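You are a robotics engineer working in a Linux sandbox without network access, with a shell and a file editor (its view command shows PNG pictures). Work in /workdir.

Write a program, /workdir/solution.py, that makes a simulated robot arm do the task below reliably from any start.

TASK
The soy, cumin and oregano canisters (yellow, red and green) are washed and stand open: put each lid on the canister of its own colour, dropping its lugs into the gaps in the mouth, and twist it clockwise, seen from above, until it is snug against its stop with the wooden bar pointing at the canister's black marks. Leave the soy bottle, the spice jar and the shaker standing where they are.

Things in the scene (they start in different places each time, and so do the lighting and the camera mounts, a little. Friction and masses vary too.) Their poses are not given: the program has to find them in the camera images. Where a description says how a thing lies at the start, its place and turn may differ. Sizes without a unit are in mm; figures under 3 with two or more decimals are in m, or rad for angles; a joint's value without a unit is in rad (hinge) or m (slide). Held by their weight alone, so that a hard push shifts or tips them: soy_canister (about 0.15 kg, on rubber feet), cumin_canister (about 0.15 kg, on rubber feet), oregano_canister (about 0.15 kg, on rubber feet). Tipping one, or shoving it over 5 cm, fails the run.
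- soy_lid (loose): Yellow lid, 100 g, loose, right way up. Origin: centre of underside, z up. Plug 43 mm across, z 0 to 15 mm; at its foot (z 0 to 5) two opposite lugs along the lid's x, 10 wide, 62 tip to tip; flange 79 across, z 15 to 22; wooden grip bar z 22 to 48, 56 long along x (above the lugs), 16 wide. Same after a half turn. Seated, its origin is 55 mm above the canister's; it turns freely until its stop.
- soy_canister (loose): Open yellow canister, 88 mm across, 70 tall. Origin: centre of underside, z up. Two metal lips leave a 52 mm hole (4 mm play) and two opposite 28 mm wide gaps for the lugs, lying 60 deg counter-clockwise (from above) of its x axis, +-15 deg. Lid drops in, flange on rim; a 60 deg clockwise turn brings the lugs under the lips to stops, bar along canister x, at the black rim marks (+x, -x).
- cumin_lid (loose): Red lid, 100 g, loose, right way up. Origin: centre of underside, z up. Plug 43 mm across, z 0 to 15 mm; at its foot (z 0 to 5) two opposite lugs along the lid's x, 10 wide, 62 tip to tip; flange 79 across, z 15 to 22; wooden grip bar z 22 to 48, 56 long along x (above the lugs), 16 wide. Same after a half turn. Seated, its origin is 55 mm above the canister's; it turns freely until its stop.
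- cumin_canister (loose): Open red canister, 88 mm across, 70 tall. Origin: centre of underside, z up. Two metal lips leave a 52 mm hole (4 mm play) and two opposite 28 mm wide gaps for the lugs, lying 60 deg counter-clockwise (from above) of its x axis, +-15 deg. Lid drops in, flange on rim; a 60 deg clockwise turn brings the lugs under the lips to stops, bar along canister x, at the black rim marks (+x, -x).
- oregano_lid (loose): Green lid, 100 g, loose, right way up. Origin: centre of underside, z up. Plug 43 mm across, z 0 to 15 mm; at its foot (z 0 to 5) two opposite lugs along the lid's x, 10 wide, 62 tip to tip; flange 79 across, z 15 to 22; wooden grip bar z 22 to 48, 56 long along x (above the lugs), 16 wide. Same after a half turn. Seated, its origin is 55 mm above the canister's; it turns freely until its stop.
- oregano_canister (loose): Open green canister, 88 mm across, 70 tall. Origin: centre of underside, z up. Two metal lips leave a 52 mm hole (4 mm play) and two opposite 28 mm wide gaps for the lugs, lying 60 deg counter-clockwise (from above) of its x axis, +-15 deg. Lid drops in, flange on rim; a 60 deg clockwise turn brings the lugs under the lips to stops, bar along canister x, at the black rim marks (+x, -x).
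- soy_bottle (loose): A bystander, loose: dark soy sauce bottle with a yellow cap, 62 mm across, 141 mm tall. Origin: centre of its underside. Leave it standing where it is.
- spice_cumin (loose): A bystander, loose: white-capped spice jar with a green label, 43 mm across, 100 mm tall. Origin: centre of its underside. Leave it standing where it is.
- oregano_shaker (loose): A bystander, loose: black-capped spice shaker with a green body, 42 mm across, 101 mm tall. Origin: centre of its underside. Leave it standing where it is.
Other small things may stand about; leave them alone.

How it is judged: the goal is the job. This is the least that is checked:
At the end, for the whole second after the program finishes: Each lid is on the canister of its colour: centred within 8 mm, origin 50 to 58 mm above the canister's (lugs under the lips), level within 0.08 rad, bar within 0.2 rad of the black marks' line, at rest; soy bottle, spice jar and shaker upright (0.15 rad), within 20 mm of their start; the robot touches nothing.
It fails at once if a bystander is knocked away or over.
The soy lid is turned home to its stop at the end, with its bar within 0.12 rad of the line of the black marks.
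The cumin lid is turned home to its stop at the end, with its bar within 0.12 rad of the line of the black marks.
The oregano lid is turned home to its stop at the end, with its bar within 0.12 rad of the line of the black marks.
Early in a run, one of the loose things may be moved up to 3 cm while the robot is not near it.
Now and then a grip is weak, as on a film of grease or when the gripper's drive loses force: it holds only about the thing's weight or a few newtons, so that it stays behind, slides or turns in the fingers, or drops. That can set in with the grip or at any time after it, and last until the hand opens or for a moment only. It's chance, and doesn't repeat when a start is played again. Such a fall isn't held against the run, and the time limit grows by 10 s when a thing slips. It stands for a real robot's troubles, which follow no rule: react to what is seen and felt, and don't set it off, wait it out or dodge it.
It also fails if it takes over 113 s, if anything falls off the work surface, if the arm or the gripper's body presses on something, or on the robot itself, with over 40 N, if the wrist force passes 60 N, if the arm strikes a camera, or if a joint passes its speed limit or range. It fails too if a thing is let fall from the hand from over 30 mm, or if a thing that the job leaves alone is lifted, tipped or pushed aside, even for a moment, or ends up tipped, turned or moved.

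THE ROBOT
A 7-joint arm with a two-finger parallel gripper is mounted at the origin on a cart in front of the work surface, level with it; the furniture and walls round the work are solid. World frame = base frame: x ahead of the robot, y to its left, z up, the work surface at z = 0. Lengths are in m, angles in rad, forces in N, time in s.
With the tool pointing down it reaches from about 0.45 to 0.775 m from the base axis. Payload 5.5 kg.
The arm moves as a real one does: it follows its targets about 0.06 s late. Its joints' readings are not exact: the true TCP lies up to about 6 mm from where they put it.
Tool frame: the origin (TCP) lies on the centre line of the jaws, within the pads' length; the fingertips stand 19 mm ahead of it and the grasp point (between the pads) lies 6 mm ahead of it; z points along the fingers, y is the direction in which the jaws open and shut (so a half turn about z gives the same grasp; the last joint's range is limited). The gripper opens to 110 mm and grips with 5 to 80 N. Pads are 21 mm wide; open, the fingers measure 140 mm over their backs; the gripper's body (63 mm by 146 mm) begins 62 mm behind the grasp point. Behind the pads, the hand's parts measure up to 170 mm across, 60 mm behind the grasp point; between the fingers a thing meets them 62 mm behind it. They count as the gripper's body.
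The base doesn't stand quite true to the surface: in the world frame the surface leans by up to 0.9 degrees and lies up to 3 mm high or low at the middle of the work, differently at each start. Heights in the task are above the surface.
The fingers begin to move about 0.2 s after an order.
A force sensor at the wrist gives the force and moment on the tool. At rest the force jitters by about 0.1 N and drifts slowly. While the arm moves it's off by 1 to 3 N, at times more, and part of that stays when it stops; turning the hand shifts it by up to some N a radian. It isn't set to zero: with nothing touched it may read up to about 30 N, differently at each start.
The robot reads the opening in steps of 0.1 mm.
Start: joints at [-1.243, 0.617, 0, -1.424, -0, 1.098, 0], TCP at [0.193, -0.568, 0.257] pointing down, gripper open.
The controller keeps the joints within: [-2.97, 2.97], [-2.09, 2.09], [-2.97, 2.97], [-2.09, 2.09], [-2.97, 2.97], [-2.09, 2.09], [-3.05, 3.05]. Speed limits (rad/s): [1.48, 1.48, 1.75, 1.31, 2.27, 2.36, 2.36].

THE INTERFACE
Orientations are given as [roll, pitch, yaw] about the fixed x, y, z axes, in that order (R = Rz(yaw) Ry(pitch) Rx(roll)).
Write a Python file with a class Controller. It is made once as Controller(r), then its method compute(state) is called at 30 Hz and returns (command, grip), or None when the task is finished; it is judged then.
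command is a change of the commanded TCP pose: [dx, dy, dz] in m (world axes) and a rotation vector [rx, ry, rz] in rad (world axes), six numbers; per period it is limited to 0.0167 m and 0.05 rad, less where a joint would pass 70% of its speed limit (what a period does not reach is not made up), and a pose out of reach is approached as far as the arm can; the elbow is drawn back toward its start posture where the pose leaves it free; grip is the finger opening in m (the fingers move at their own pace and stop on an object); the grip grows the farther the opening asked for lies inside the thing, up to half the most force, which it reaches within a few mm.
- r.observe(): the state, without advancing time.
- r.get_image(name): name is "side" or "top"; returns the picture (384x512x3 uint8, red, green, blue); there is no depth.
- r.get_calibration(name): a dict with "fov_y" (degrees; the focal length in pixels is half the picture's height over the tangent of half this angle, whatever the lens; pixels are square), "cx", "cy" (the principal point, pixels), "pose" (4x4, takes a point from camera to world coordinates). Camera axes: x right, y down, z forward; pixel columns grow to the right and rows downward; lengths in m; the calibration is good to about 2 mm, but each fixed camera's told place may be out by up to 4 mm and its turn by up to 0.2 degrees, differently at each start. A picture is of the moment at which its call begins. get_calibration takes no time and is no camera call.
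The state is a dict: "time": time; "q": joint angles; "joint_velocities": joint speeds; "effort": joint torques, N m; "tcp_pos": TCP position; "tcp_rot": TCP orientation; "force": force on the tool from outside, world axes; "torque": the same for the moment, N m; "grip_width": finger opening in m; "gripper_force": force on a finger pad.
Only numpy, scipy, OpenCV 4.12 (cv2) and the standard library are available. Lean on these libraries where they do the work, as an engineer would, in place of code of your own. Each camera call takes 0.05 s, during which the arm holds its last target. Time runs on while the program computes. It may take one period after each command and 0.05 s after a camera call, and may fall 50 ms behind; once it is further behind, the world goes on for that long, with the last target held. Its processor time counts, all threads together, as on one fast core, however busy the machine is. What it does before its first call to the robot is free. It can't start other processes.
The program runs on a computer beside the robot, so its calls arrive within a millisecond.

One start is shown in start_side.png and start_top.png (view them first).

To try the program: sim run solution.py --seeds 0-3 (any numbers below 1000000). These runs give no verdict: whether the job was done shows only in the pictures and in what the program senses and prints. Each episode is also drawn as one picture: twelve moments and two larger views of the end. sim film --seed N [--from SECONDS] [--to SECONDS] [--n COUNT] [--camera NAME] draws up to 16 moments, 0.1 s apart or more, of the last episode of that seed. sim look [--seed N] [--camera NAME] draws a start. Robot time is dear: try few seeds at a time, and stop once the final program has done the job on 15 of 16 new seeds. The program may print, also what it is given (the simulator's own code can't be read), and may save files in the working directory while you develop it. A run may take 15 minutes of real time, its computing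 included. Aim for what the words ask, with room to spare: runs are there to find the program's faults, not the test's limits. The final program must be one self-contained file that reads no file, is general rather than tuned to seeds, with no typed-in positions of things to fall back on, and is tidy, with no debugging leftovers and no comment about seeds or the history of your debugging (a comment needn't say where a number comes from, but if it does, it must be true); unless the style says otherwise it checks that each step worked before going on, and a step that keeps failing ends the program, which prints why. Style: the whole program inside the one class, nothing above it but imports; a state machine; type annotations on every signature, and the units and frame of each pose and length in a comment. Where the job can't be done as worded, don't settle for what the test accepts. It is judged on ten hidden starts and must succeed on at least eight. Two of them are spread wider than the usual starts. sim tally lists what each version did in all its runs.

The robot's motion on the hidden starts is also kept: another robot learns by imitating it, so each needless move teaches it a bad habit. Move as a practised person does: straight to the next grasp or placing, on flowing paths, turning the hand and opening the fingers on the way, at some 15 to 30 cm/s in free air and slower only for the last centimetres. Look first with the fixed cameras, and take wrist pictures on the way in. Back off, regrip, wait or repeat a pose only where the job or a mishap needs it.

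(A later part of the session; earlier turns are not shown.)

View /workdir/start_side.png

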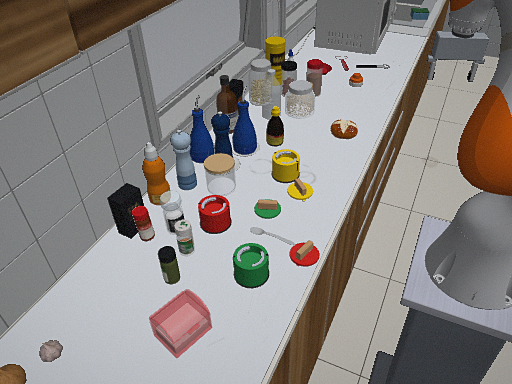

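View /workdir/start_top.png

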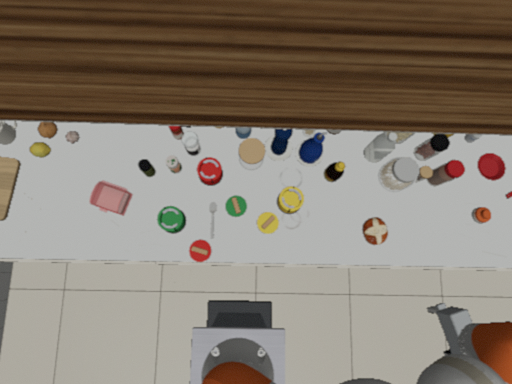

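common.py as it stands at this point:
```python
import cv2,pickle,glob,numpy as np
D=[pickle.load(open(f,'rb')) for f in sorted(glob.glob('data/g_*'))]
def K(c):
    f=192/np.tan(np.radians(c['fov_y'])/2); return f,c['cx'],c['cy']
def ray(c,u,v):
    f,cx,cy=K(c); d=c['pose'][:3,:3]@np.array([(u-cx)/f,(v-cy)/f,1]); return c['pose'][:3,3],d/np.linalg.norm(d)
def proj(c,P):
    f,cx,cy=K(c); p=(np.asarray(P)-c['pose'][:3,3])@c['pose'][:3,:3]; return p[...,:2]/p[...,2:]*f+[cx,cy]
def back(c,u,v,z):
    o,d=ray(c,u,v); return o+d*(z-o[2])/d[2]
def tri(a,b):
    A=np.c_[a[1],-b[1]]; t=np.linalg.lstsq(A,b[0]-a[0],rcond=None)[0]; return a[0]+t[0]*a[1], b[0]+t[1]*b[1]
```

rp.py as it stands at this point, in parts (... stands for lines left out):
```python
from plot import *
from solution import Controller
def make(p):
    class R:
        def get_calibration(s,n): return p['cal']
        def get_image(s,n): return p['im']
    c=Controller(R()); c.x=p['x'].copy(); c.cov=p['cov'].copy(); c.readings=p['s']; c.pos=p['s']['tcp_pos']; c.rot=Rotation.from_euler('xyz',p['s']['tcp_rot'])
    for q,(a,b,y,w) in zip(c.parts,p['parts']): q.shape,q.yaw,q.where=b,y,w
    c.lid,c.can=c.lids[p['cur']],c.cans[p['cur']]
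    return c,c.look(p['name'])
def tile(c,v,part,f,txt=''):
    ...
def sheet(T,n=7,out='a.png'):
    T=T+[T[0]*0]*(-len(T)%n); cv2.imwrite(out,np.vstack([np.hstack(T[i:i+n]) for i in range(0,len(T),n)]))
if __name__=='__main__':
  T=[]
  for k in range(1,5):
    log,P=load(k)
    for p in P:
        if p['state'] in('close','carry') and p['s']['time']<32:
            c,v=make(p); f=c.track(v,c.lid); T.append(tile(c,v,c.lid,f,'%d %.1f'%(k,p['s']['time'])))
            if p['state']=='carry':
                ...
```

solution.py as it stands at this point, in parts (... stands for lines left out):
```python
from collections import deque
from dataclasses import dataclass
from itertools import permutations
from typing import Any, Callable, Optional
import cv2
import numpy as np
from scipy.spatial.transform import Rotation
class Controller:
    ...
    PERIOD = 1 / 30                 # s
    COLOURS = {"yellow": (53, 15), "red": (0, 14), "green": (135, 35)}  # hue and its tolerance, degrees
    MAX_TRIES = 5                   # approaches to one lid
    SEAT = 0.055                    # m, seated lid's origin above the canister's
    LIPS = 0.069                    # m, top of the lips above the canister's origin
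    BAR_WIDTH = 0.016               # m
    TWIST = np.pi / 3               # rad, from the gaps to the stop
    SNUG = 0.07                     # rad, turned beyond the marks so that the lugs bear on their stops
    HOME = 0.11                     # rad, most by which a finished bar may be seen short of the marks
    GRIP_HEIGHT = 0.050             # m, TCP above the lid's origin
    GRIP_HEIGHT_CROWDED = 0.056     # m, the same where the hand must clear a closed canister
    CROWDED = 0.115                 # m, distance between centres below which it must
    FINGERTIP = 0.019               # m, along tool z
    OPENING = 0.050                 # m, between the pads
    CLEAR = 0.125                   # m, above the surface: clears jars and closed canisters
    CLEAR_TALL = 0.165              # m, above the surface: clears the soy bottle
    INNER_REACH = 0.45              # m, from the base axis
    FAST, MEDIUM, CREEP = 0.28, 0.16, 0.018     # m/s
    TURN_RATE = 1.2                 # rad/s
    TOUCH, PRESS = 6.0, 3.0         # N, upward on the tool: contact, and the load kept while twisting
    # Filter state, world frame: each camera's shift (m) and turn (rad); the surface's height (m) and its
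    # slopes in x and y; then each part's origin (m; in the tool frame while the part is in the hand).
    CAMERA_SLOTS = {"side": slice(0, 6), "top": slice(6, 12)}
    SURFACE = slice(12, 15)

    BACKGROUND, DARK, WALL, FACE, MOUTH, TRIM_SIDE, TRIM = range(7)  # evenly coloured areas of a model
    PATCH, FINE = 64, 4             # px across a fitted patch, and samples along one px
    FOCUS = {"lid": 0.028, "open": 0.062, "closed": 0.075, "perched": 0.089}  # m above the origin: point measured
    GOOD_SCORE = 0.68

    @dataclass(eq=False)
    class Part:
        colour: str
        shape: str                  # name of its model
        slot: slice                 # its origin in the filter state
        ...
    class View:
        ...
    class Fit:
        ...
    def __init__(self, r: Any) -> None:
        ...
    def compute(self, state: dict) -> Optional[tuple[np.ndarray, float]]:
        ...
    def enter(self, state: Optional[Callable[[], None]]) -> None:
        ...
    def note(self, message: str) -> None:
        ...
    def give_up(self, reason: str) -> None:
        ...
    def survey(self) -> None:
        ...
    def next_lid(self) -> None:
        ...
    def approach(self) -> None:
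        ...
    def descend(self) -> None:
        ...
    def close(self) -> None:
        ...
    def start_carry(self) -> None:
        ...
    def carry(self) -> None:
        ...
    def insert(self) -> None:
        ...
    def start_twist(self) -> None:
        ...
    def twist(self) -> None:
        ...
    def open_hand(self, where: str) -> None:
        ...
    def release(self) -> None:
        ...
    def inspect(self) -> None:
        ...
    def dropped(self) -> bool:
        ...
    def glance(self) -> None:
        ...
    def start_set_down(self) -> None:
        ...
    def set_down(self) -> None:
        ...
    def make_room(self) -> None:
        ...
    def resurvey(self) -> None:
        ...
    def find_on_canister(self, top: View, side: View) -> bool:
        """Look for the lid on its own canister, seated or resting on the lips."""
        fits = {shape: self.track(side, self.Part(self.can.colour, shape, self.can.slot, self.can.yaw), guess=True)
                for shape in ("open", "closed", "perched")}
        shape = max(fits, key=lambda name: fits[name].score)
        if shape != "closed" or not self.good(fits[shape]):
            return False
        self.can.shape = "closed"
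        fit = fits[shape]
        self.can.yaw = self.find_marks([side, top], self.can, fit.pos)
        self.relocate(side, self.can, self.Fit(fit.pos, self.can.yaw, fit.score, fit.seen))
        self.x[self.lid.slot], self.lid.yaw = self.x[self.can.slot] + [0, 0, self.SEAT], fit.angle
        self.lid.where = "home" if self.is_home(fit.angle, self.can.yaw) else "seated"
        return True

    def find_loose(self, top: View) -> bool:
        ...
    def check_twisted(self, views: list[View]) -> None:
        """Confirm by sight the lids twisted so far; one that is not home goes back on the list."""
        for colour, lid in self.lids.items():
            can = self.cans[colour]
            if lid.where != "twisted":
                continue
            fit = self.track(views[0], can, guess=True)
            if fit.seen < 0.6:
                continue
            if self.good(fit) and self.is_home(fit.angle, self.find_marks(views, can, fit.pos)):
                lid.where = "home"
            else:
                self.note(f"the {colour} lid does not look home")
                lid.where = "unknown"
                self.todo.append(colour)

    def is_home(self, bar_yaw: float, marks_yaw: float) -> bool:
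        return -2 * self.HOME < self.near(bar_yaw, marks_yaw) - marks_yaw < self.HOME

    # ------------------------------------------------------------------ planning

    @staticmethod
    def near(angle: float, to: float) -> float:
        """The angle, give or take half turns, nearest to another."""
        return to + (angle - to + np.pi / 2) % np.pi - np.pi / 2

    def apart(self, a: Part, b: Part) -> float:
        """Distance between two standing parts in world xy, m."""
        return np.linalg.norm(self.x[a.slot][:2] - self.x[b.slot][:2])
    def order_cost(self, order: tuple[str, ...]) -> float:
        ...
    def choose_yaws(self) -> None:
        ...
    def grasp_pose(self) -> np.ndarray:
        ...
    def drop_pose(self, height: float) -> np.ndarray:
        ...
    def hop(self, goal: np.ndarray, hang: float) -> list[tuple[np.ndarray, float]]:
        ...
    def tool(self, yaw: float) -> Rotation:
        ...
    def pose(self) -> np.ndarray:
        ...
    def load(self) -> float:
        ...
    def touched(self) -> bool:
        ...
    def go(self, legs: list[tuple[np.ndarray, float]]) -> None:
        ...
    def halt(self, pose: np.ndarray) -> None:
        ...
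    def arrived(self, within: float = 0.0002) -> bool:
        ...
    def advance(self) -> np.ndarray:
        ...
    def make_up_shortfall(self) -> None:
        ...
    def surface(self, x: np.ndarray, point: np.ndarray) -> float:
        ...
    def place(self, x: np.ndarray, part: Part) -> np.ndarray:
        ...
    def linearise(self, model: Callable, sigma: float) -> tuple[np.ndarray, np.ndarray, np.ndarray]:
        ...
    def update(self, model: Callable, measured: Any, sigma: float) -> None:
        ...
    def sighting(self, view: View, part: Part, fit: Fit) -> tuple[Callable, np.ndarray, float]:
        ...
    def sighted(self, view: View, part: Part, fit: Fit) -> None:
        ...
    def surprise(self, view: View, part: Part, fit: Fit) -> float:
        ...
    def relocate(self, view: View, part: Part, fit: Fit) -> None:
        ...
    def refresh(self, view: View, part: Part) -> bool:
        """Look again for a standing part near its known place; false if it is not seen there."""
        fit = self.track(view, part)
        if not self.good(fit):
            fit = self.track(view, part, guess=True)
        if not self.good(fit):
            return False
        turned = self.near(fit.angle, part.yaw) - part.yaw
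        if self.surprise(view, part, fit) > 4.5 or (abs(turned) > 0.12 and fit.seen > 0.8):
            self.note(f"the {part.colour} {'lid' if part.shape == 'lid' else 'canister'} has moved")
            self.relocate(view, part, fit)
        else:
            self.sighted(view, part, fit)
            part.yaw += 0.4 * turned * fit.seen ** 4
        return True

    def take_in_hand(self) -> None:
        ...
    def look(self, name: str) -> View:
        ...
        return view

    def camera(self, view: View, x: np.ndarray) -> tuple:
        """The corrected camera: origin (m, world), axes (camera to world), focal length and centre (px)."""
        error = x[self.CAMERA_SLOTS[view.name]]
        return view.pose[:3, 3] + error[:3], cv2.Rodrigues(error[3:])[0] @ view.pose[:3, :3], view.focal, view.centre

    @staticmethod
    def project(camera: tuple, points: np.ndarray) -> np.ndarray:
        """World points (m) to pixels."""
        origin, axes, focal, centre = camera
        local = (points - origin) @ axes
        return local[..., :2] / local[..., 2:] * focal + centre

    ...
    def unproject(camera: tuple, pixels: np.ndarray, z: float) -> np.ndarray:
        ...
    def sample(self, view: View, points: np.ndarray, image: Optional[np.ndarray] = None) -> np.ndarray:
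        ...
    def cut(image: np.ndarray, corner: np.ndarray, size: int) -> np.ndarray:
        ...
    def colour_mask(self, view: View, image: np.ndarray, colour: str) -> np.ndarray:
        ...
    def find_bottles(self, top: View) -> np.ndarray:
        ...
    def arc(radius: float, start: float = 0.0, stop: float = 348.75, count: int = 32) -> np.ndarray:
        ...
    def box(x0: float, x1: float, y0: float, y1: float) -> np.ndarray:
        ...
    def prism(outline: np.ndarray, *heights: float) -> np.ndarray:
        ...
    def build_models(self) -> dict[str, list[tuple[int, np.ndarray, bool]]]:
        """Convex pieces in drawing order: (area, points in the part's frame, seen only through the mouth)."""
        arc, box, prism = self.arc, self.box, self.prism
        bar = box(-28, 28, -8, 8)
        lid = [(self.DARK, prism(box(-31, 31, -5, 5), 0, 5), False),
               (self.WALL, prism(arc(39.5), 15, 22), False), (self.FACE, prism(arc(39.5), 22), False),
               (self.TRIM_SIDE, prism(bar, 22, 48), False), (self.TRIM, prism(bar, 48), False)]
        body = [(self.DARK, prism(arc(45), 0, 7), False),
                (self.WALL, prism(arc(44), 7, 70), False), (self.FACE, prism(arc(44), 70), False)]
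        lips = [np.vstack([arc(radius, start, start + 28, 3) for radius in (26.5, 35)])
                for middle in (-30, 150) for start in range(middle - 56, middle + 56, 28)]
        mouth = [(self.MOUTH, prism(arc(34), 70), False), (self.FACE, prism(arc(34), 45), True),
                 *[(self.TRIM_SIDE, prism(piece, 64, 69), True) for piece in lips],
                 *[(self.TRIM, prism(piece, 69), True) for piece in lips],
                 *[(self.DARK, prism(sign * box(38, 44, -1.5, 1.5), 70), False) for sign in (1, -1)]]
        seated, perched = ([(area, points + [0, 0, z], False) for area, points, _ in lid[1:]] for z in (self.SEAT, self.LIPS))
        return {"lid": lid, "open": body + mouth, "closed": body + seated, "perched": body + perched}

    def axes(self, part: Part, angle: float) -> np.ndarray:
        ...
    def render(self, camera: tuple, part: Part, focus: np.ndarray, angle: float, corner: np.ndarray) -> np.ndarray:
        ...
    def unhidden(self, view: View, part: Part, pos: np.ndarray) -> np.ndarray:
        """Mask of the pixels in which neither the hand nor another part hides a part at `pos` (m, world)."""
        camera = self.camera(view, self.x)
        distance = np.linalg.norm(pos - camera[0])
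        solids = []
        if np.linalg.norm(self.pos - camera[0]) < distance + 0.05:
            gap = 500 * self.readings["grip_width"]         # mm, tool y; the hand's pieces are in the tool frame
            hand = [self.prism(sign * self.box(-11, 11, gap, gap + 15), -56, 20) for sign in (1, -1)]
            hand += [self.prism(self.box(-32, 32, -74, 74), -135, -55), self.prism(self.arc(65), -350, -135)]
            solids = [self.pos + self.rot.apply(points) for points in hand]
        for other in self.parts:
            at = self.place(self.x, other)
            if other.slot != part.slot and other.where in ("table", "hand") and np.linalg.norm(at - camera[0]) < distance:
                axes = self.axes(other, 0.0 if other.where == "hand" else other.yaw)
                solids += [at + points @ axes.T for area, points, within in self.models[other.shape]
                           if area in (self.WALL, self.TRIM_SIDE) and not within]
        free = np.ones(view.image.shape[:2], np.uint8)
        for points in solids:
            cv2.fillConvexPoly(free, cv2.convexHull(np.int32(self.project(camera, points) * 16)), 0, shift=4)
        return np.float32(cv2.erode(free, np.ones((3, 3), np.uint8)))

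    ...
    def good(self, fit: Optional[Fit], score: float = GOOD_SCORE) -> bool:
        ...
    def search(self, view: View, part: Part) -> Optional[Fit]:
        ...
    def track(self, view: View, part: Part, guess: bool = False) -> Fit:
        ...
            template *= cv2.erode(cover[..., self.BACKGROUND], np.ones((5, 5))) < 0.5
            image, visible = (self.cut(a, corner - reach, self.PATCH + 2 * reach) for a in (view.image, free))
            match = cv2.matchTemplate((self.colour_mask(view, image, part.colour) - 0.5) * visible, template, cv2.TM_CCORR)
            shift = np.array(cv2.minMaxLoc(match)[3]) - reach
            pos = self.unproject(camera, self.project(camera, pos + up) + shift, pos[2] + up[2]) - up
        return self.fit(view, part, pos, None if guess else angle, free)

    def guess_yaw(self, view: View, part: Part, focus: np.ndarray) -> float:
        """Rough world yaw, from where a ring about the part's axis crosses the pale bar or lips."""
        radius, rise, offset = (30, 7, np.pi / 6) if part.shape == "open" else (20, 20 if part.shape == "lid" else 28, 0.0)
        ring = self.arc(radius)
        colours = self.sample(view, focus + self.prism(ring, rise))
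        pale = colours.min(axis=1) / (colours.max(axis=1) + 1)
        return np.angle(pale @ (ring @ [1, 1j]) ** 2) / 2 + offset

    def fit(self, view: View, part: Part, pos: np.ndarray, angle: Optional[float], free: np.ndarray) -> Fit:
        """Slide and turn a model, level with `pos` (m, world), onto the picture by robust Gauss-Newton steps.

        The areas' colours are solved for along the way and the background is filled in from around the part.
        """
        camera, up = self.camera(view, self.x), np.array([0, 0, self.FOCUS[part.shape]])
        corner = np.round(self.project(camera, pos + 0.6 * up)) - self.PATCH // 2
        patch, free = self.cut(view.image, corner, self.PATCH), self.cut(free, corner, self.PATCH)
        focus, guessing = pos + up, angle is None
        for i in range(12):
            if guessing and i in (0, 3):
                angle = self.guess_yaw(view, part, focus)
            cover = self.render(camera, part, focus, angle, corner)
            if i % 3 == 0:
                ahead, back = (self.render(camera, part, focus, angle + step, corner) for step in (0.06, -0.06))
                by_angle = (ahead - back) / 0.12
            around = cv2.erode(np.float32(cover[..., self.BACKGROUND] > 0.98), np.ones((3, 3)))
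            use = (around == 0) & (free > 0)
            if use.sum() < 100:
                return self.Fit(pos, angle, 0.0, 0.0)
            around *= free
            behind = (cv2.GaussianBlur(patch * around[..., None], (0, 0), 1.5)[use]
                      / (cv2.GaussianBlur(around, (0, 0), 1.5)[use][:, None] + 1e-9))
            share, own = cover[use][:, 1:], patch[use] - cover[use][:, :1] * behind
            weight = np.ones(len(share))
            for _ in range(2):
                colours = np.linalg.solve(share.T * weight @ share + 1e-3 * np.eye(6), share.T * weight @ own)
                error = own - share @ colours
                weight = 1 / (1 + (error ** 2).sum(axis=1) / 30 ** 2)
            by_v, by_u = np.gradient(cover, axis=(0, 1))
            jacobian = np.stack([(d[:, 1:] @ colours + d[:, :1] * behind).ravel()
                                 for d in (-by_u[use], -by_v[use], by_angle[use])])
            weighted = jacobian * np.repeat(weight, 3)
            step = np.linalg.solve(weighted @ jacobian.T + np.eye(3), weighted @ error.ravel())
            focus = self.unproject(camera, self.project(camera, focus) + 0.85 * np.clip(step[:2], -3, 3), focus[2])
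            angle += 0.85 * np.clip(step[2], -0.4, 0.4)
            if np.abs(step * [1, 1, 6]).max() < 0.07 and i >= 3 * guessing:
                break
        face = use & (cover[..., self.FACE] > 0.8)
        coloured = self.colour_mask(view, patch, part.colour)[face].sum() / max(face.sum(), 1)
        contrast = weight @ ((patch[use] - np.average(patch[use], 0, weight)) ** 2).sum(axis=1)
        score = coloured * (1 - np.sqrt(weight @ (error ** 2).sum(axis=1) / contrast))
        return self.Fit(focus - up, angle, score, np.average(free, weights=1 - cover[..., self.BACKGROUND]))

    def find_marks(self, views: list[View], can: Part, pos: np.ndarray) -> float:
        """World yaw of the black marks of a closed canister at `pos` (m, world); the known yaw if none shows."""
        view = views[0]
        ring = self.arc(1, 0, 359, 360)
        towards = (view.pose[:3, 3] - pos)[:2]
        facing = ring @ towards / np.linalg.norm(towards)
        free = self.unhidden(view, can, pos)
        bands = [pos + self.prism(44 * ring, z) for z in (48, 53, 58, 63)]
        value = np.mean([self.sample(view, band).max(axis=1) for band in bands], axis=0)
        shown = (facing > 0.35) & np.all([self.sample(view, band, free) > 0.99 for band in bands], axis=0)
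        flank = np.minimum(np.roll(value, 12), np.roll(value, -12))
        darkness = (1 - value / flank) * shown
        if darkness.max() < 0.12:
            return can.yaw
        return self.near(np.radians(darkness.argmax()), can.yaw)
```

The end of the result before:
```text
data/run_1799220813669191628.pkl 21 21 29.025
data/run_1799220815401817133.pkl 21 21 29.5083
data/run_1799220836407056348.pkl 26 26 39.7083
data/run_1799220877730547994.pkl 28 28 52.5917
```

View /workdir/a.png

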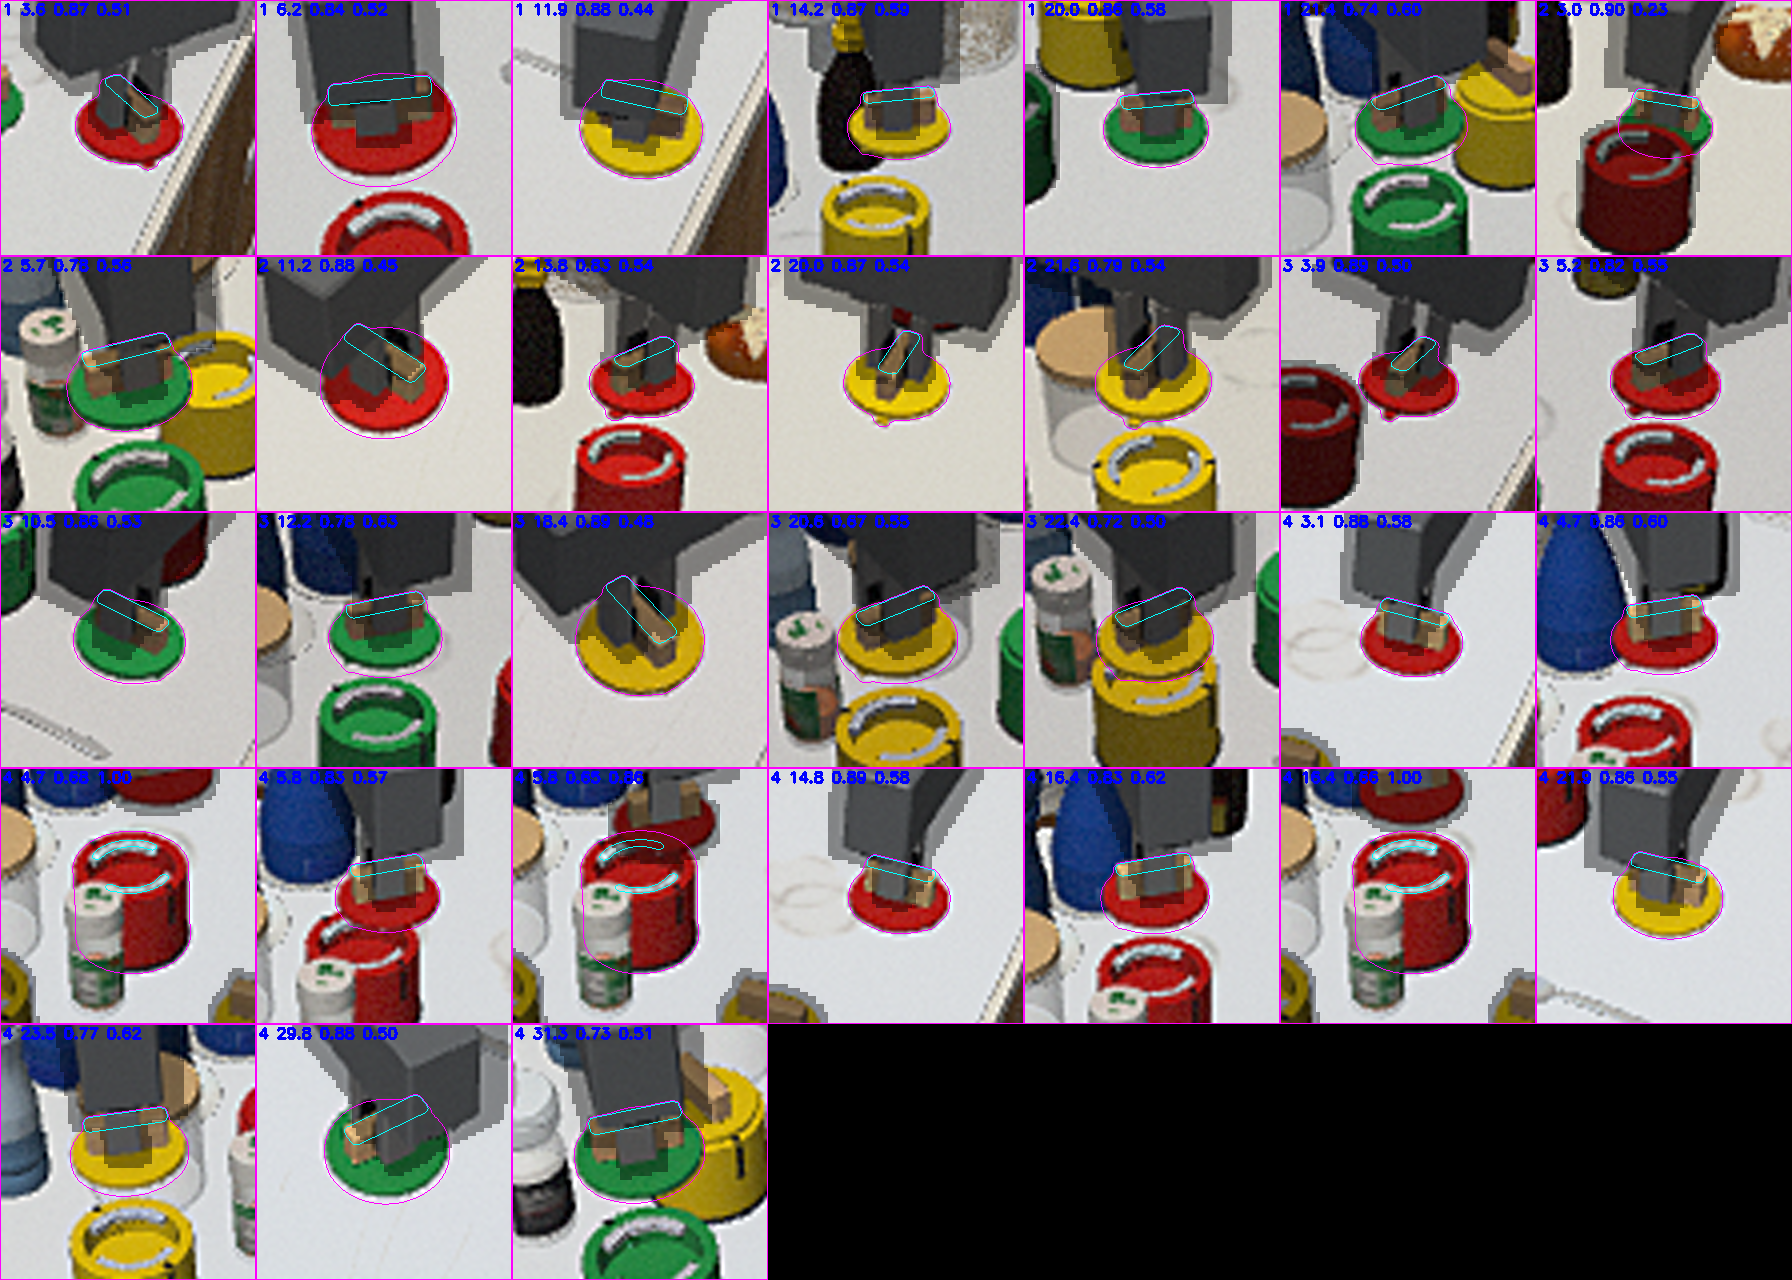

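```bash
cd /workdir; cat > col.py <<'E'
from common import *
import sys
src=open('solution.py').read().replace("        face = use &","        self.col=colours/view.white\n        face = use &")
exec(src)
np.set_printoptions(linewidth=200,suppress=True,precision=2)
class R:
    def __init__(s,d): s.d=d
    def get_image(s,n): return s.d[n][0]
    def get_calibration(s,n): return s.d[n+'_cal']
S={}
for d in D:
    c=Controller(R(d)); c.compute(d['st'])
    for n in ('side','top'):
        v=c.look(n)
        for p in c.parts:
            f=c.track(v,p)
            if f.seen>0.9:
                k=c.col; hsv=cv2.cvtColor(np.float32(k[None]).clip(0),cv2.COLOR_RGB2HSV)[0]
                S.setdefault((n,p.shape,p.colour),[]).append(np.r_[k[1].max()/k[2].max(),k[1].min()-k[2].min(),hsv[2],(hsv[5,0]+180)%360-180,hsv[5,1:],k[4].max()/k[5].max()])
for k,v in S.items(): print(k,'\n',np.min(v,0),'\n',np.max(v,0))
E
OMP_NUM_THREADS=1 python3 col.py
```

```text
('side', 'open', 'yellow') 
 [   0.41   -0.04   46.71    0.69    0.96 -179.6     0.      0.8     0.26] 
 [ 0.75  0.03 58.84  0.94  1.09 60.9   0.11  1.05  0.72]
('side', 'open', 'red') 
 [   0.37   -0.06    0.65    0.51    0.8  -162.07    0.01    0.78    0.33] 
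 [ 0.79  0.01  2.67  0.88  1.09 -9.46  0.07  1.01  0.89]
('side', 'open', 'green') 
 [   0.41   -0.11  130.04    0.33    0.6  -172.96    0.      0.8     0.27] 
 [  0.81   0.02 137.82   0.73   0.85 173.7    0.07   1.     0.69]
('side', 'lid', 'yellow') 
 [ 0.52  0.01 47.61  0.69  0.97 29.21  0.32  0.77  0.5 ] 
 [ 0.82  0.35 59.05  0.96  1.11 35.47  0.47  0.95  0.85]
('side', 'lid', 'red') 
 [ 0.5   0.1   0.53  0.55  0.8  28.6   0.33  0.77  0.51] 
 [ 0.96  0.36  2.29  0.88  1.08 34.46  0.44  0.96  0.76]
('top', 'open', 'yellow') 
 [   0.26   -0.46   45.95    0.43    1.02 -148.45    0.02    0.87    0.53] 
 [ 0.51 -0.22 59.69  0.6   1.07 12.46  0.17  1.1   0.93]
('top', 'open', 'red') 
 [   0.26   -0.29    0.63    0.56    0.83 -173.65    0.03    0.9     0.32] 
 [   0.58   -0.09    2.98    0.73    1.04 -128.72    0.19    1.15    0.85]
('top', 'open', 'green') 
 [   0.23   -0.43  129.76    0.39    0.7  -121.84    0.04    0.89    0.12] 
 [  0.5   -0.17 136.16   0.53   0.97 -46.68   0.12   1.12   0.76]
('top', 'lid', 'yellow') 
 [ 1.1  -0.51 46.12  0.42  1.02 29.83  0.29  0.79  0.72] 
 [ 3.44  0.39 59.93  0.59  1.07 35.95  0.39  0.93  1.3 ]
('top', 'lid', 'red') 
 [ 0.   -0.98  0.82  0.5   0.85 33.39  0.28  0.78  0.57] 
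 [ 8.33  0.73  3.47  0.72  1.04 42.63  0.37  0.93  1.13]
('top', 'lid', 'green') 
 [  1.41  -0.46 130.16   0.38   0.72  24.63   0.29   0.81   0.43] 
 [  5.33   1.14 136.65   0.53   0.97  33.9    0.42   0.96   0.86]
('side', 'lid', 'green') 
 [  0.49   0.03 131.2    0.28   0.6   28.07   0.27   0.75   0.46] 
 [  1.16   0.5  138.9    0.75   0.87  37.74   0.47   0.95   0.73]
```

```bash
cd /workdir; cat > ed.py <<'E'
class Ed:
    def __init__(s): s.t=open('solution.py').read()
    def r(s,a,b):
        assert s.t.count(a)==1,(s.t.count(a),a); s.t=s.t.replace(a,b)
    def f(s,name,new):
        a=s.t.index('    def %s('%name); import re
        m=re.compile(r'\n\n    (def |@|# ---)').search(s.t,a); b=m.start()+1 if m else len(s.t)
        s.t=s.t[:a]+(new.strip('\n')+'\n' if new else '')+s.t[b+(0 if new else 1):]
    def save(s): open('solution.py','w').write(s.t)
E
cat > e1.py <<'E'
from ed import Ed
e=Ed()
e.r('''{"lid": 0.028, "open": 0.062, "closed": 0.075, "perched": 0.089}  # m above the origin: point measured
    GOOD_SCORE = 0.68''','''{"lid": 0.028, "open": 0.062, "closed": 0.040}  # m above a part's origin: the point that is measured''')
e.r('''        seated, perched = ([(area, points + [0, 0, z], False) for area, points, _ in lid[1:]] for z in (self.SEAT, self.LIPS))
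        return {"lid": lid, "open": body + mouth, "closed": body + seated, "perched": body + perched}''','''        return {"lid": lid, "open": body + mouth, "closed": body}''')
e.r('''lid = [(self.DARK, prism(box(-31''','''lid = [(self.WALL, prism(box(-31''')
e.r('''            at = self.place(self.x, other)
            if other.slot != part.slot and other.where in ("table", "hand") and np.linalg.norm(at - camera[0]) < distance:
''','''            at = self.place(self.x, other)
            beneath = np.linalg.norm((at - pos)[:2]) < 0.05 and at[2] < pos[2]
            if other is not part and other.where != "unknown" and not beneath and np.linalg.norm(at - camera[0]) < distance:
''')
e.f('good','''
    @staticmethod
    def good(fit: Optional[Fit]) -> bool:
        return fit is not None and fit.score > 0.55 and fit.seen > 0.2
'''.replace('    @staticmethod\n','    @staticmethod\n'))
e.f('track','''
    def track(self, view: View, part: Part) -> Fit:
        """Fit a part near its known place: within a few cm if it stands alone on the surface."""
        camera, pos = self.camera(view, self.x), self.place(self.x, part)
        free = self.unhidden(view, part, pos)
        if part.where == "hand":
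            return self.fit(view, part, pos, 0.0, free)
        if part.where == "table" and part.shape != "closed":
            reach, up = 16, np.array([0, 0, self.FOCUS[part.shape]])    # px; m
            corner = np.round(self.project(camera, pos + 0.6 * up)) - self.PATCH // 2
            cover = self.render(camera, part, pos + up, part.yaw, corner)
            template = cover[..., [self.WALL, self.FACE, self.MOUTH]].sum(axis=2) - 0.5
            template *= cv2.erode(cover[..., self.BACKGROUND], np.ones((5, 5))) < 0.5
            image, visible = (self.cut(a, corner - reach, self.PATCH + 2 * reach) for a in (view.image, free))
            match = cv2.matchTemplate((self.colour_mask(view, image, part.colour) - 0.5) * visible, template, cv2.TM_CCORR)
            shift = np.array(cv2.minMaxLoc(match)[3]) - reach
            pos = self.unproject(camera, self.project(camera, pos + up) + shift, pos[2] + up[2]) - up
        fit = self.fit(view, part, pos, part.yaw, free)
        if fit.score < 0.7 and fit.seen > 0.2 and part.shape != "closed":
            fit = max(fit, self.fit(view, part, pos, None, free), key=lambda f: f.score)
        return fit
''')
e.f('guess_yaw','''
    def guess_yaw(self, view: View, part: Part, focus: np.ndarray) -> float:
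        """Rough world yaw, from where a ring about the part's axis crosses the wooden bar or the metal lips."""
        # Ring radius and height above the focus in mm, the trim's colour, and the part's yaw less the trim's.
        radius, rise, colour, offset = (20, 20, (0.86, 0.71, 0.54), 0.0) if part.shape == "lid" else (30, 7, 0.95, np.pi / 6)
        ring = self.arc(radius)
        unlike = np.linalg.norm(self.sample(view, focus + self.prism(ring, rise)) / view.white - colour, axis=1)
        return np.angle(np.exp(-unlike / 0.25) @ (ring @ [1, 1j]) ** 2) / 2 + offset
''')
e.r('''            weight = np.ones(len(share))
            for _ in range(2):
                colours = np.linalg.solve(share.T * weight @ share + 1e-3 * np.eye(6), share.T * weight @ own)
                error = own - share @ colours
                weight = 1 / (1 + (error ** 2).sum(axis=1) / 30 ** 2)
''','''            colours, error, weight = self.solve_colours(part, share, own)
''')
e.r('''share, own = cover[use][:, 1:], patch[use] - cover[use][:, :1] * behind''','''share, own = cover[use][:, 1:], patch[use] - cover[use][:, :1] * behind''')
a=e.t.index("        face = use & (cover"); b=e.t.index("    def find_marks")
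e.t=e.t[:a]+'''        contrast = weight @ ((patch[use] - np.average(patch[use], 0, weight)) ** 2).sum(axis=1)
        score = 1 - np.sqrt(weight @ (error ** 2).sum(axis=1) / contrast)
        body = self.WALL if part.shape == "closed" else self.FACE
        score *= self.colour_mask(view, np.float32(colours[None]), part.colour)[0, body - 1]
        seen = np.average(free, weights=1 - cover[..., self.BACKGROUND])
        if part.where != "hand" and part.shape != "closed":
            hue, saturation, value = cv2.cvtColor(np.float32(colours[None] / view.white), cv2.COLOR_RGB2HSV)[0, self.TRIM - 1]
            wood, metal = 20 < hue < 45 and 0.2 < saturation < 0.55, saturation < 0.25
            score *= value > 0.6 and (wood if part.shape == "lid" else metal)
            seen = min(seen, np.average(free, weights=cover[..., self.TRIM] + 1e-9))
        return self.Fit(focus - up, angle, score, seen)

    def solve_colours(self, part: Part, share: np.ndarray, pixels: np.ndarray) -> tuple[np.ndarray, np.ndarray, np.ndarray]:
        """Colours of the areas but the background, each pixel's error, and its weight (low for outliers)."""
        weight, tie, expected = np.ones(len(share)), np.full(6, 1e-3), np.zeros((6, 3))
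        for _ in range(3):
            colours = np.linalg.solve(share.T * weight @ share + np.diag(tie), share.T * weight @ pixels + tie[:, None] * expected)
            error = pixels - share @ colours
            weight = 1 / (1 + (error ** 2).sum(axis=1) / 30 ** 2)
            if part.shape == "lid":     # the flange's edge is too thin to show its colour: it is the face's, in shade
                face = colours[self.FACE - 1]
                tie[self.WALL - 1], expected[self.WALL - 1] = 300, 0.55 * face + 0.45 * face.min()
        return colours, error, weight

'''+e.t[b:]
e.f('find_marks','''
    def find_marks(self, side: View, can: Part, pos: np.ndarray) -> Optional[float]:
        """World yaw of the black mark down the wall of a canister at `pos` (m, world), if it shows well."""
        ring = self.arc(1, 0, 359, 360)
        towards = (side.pose[:3, 3] - pos)[:2]
        free = self.unhidden(side, can, pos)
        bands = [pos + self.prism(44 * ring, z) for z in (48, 52, 56, 60)]
        colours = np.mean([self.sample(side, band) for band in bands], axis=0)
        clear = np.all([self.sample(side, band, free) > 0.99 for band in bands], axis=0)
        clear &= ring @ towards > 0.3 * np.linalg.norm(towards)
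        clear &= self.colour_mask(side, colours[None], can.colour)[0] > 0
        value = colours.max(axis=1)
        flanks = np.minimum(np.roll(value * clear, 13), np.roll(value * clear, -13))
        darkness = np.maximum(flanks - value, 0) / (flanks + 1)
        if darkness.max() < 0.1:
            return None
        return self.near(np.angle(darkness ** 4 @ (ring @ [1, 1j])), can.yaw)
''')
e.r('''        if not self.good(fit):
            fit = self.track(view, part, guess=True)
''','')
e.r("around = cv2.erode(np.float32(cover[..., self.BACKGROUND] > 0.98), np.ones((3, 3)))","around = np.float32(cover[..., self.BACKGROUND] > 0.998)")
e.r("(0, 0), 1.5)[use]\n","(0, 0), 1.2)[use]\n"); e.r("(0, 0), 1.5)[use][:, None]","(0, 0), 1.2)[use][:, None]")
e.save()
E
python3 e1.py; python3 - <<'E'
s=open('/workdir/rp.py').read()
s=s.replace("    c.lid,c.can=","""    for k,l in c.lids.items():
        if l.where in('twisted','home','unknown') and np.linalg.norm(c.x[l.slot])<0.2:
            c.x[l.slot]=c.x[c.cans[k].slot]+[0,0,0.055]; l.yaw=c.cans[k].yaw-0.07; c.cans[k].shape='closed'; l.where='twisted'
    c.lid,c.can=""").replace("            if p['state']=='carry':","            print(k,p['s']['time'],p['state'],'%.2f %.2f ang %.3f'%(f.score,f.seen,f.angle),(f.pos-c.place(c.x,c.lid))*1000)\n            if p['state']=='carry':")
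open('/workdir/rp.py','w').write(s)
E
cat > rp2.py <<'E'
from rp import *
T=[]
for k in range(1,5):
    log,P=load(k); last=-9
    for i,p in enumerate(P):
        t=p['s']['time']
        if p['name']=='side' and p['state'] in('approach','resurvey','inspect') and t<(32 if k<4 else 40) and t>last+3:
            last=t; c,v=make(p)
            for col,l in c.lids.items():
                if l.where in('twisted','home'):
                    can=c.cans[col]; f=c.track(v,l); g=c.track(v,can); m=c.find_marks(v,can,g.pos)
                    z=''
                    if p['state']=='resurvey':
                        ct,vt=make(P[i-1]); lt=ct.lids[col]; lt.where='unknown'; ft=ct.search(vt,lt)
                        if ft:
                          from common import tri
                          def ray(c,v,f):
                            o=c.camera(v,c.x)[0]; d=f.pos+[0,0,0.028]-o; return o,d/np.linalg.norm(d)
                          a,b=tri(ray(c,v,f),ray(ct,vt,ft)); z='top %.2f yaw %.3f z %.1f'%(ft.score,c.near(ft.angle,l.yaw),1000*(a[2]-0.028-c.x[can.slot][2]))
                    print(k,'%.1f'%t,col,'lid %.2f %.2f can %.2f %.2f'%(f.score,f.seen,g.score,g.seen),'old %.3f bar %.3f marks'%(can.yaw,f.angle),m and round(m,3),((f.pos-g.pos)*1000)[:2].round(1),z)
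                    T.append(tile(c,v,l,f,'%d %.1f'%(k,t)))
sheet(T,out='b.png')
E
OMP_NUM_THREADS=1 python3 rp.py; OMP_NUM_THREADS=1 python3 rp2.py
```

View /workdir/a.png

View /workdir/b.png

```text
1 3.6333 close 0.87 0.50 ang 0.043 [-0.473 -1.343  0.   ]
1 6.15 carry 0.89 0.42 ang -0.032 [ 3.6   -4.061 -0.   ]
1 11.8833 close 0.88 0.43 ang -0.043 [ 0.852 -3.716  0.   ]
1 14.1667 carry 0.87 0.58 ang -0.002 [-2.324 -4.755 -0.   ]
1 20.0333 close 0.88 0.55 ang -0.003 [ 1.725 -3.043  0.   ]
1 21.35 carry 0.79 0.53 ang -0.013 [ 1.769 -4.876  0.   ]
2 3.0 close 0.89 0.24 ang 0.039 [0.398 1.91  0.   ]
2 5.6833 carry 0.79 0.56 ang -0.004 [ 4.083 -2.252  0.   ]
2 11.15 close 0.89 0.41 ang -0.017 [ 0.875 -5.795 -0.   ]
2 13.7667 carry 0.84 0.51 ang -0.051 [-3.264 -3.227  0.   ]
2 20.0333 close 0.85 0.52 ang -0.047 [ 0.2   -0.751 -0.   ]
2 21.65 carry 0.79 0.53 ang -0.045 [ 0.422 -1.095 -0.   ]
3 3.8833 close 0.89 0.49 ang -0.053 [ 0.073 -1.494 -0.   ]
3 5.2333 carry 0.83 0.52 ang -0.058 [ 2.13  -1.547  0.   ]
3 10.5333 close 0.88 0.50 ang -0.024 [ 0.169 -4.301 -0.   ]
3 12.1833 carry 0.82 0.56 ang -0.023 [ 0.708 -5.839  0.   ]
3 18.4417 close 0.88 0.47 ang -0.043 [1.729 0.552 0.   ]
3 20.5917 carry 0.75 0.50 ang -0.008 [ 2.148 -8.33  -0.   ]
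3 22.4083 carry 0.74 0.50 ang -0.034 [ 1.796 -7.367 -0.   ]
4 3.1333 close 0.87 0.57 ang -0.005 [ 0.43 -1.59  0.  ]
4 4.6833 carry 0.87 0.56 ang -0.029 [ 1.654 -5.038  0.   ]
4 5.8 carry 0.82 0.57 ang -0.000 [ 2.116 -2.982  0.   ]
4 14.75 close 0.87 0.57 ang 0.018 [ 0.854 -0.591 -0.   ]
4 16.4 carry 0.83 0.58 ang -0.025 [ 1.679 -3.05   0.   ]
4 21.8917 close 0.83 0.52 ang -0.033 [ 1.213 -2.501  0.   ]
4 23.5417 carry 0.78 0.55 ang 0.036 [ 1.64  -6.019 -0.   ]
4 29.825 close 0.89 0.43 ang 0.056 [ 4.266 -5.146  0.   ]
4 31.3083 carry 0.80 0.46 ang 0.028 [ 2.958 -6.934 -0.   ]
1 10.9 red lid 0.82 1.00 can 0.92 0.44 old -0.494 bar -0.588 marks -0.571 [ 1.4 -0.5] 
1 18.9 yellow lid 0.79 0.12 can 0.88 0.50 old -0.475 bar -0.557 marks None [ 0.6 -1.6] 
1 18.9 red lid 0.82 1.00 can 0.91 0.44 old -0.494 bar -0.589 marks -0.571 [ 1.2 -0.2] 
1 27.1 yellow lid 0.78 1.00 can 0.88 0.54 old -0.475 bar -0.596 marks None [0.3 0.5] top 0.45 yaw -0.550 z 54.3
1 27.1 red lid 0.81 1.00 can 0.91 0.44 old -0.494 bar -0.586 marks -0.573 [ 1.6 -0.6] top 0.00 yaw -1.509 z 158.2
1 27.1 green lid 0.81 1.00 can 0.91 0.52 old -0.078 bar -0.168 marks -0.151 [0.5 0.2] top 0.65 yaw -0.161 z 61.1
2 10.2 green lid 0.00 0.00 can 0.91 0.18 old -0.232 bar -0.302 marks None [-1.9  2.7] 
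2 18.8 red lid 0.00 0.00 can 0.90 0.47 old 0.041 bar -0.082 marks -0.363 [-6.  10.4] 
2 18.8 green lid 0.80 1.00 can 0.88 0.48 old -0.232 bar -0.336 marks -0.501 [ 1.1 -4.6] 
2 27.6 yellow lid 0.79 1.00 can 0.89 0.42 old 0.458 bar 0.410 marks None [0.4 0.6] top 0.00 yaw 0.420 z 57.1
2 27.6 red lid 0.84 1.00 can 0.92 0.55 old 0.041 bar 0.019 marks -0.347 [-0.9  1.4] top 0.00 yaw -0.209 z 408.5
2 27.6 green lid 0.79 1.00 can 0.88 0.48 old -0.232 bar -0.339 marks -0.5 [ 0.9 -4.1] top 0.00 yaw -0.262 z 54.5
3 9.6 red lid 0.00 0.07 can 0.92 0.46 old 0.017 bar 0.068 marks None [-9.1 10.8] 
3 17.2 red lid 0.83 0.99 can 0.94 0.47 old 0.017 bar -0.104 marks None [ 0.3 -0.8] 
3 17.2 green lid 0.00 0.00 can 0.00 0.00 old -0.212 bar -0.282 marks None [0. 0.] 
3 28.6 yellow lid 0.75 1.00 can 0.91 0.49 old 0.090 bar -0.036 marks None [ 1.1 -1.7] top 0.00 yaw -0.033 z 57.7
3 28.6 red lid 0.82 1.00 can 0.93 0.53 old 0.017 bar -0.104 marks None [ 0.1 -0.4] top 0.65 yaw -0.048 z 53.7
3 28.6 green lid 0.83 1.00 can 0.93 0.52 old -0.212 bar -0.307 marks -0.269 [-0.4  0.7] top 0.60 yaw -0.301 z 54.0
4 12.3 red lid 0.00 1.00 can 0.70 0.45 old -0.340 bar 0.190 marks None [-14.1  32.2] top 0.80 yaw -0.041 z 42.5
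4 20.9 red lid 0.78 0.73 can 0.68 0.52 old -0.349 bar -0.448 marks None [0.4 0.3] 
4 28.7 yellow lid 0.77 0.95 can 0.80 0.46 old -0.410 bar -0.500 marks -0.468 [-0.6  0.4] 
4 28.7 red lid 0.00 0.00 can 0.00 0.00 old -0.349 bar -0.419 marks None [0. 0.] 
4 37.8 yellow lid 0.78 1.00 can 0.81 0.45 old -0.410 bar -0.504 marks -0.467 [-0.9  0.9] top 0.00 yaw -0.552 z 54.8
4 37.8 red lid 0.79 1.00 can 0.71 0.53 old -0.349 bar -0.469 marks None [0.4 1. ] top 0.65 yaw -0.428 z 54.6
4 37.8 green lid 0.81 1.00 can 0.87 0.49 old -0.320 bar -0.437 marks -0.363 [-0.8  0.6] top 0.00 yaw -0.370 z 52.2
```

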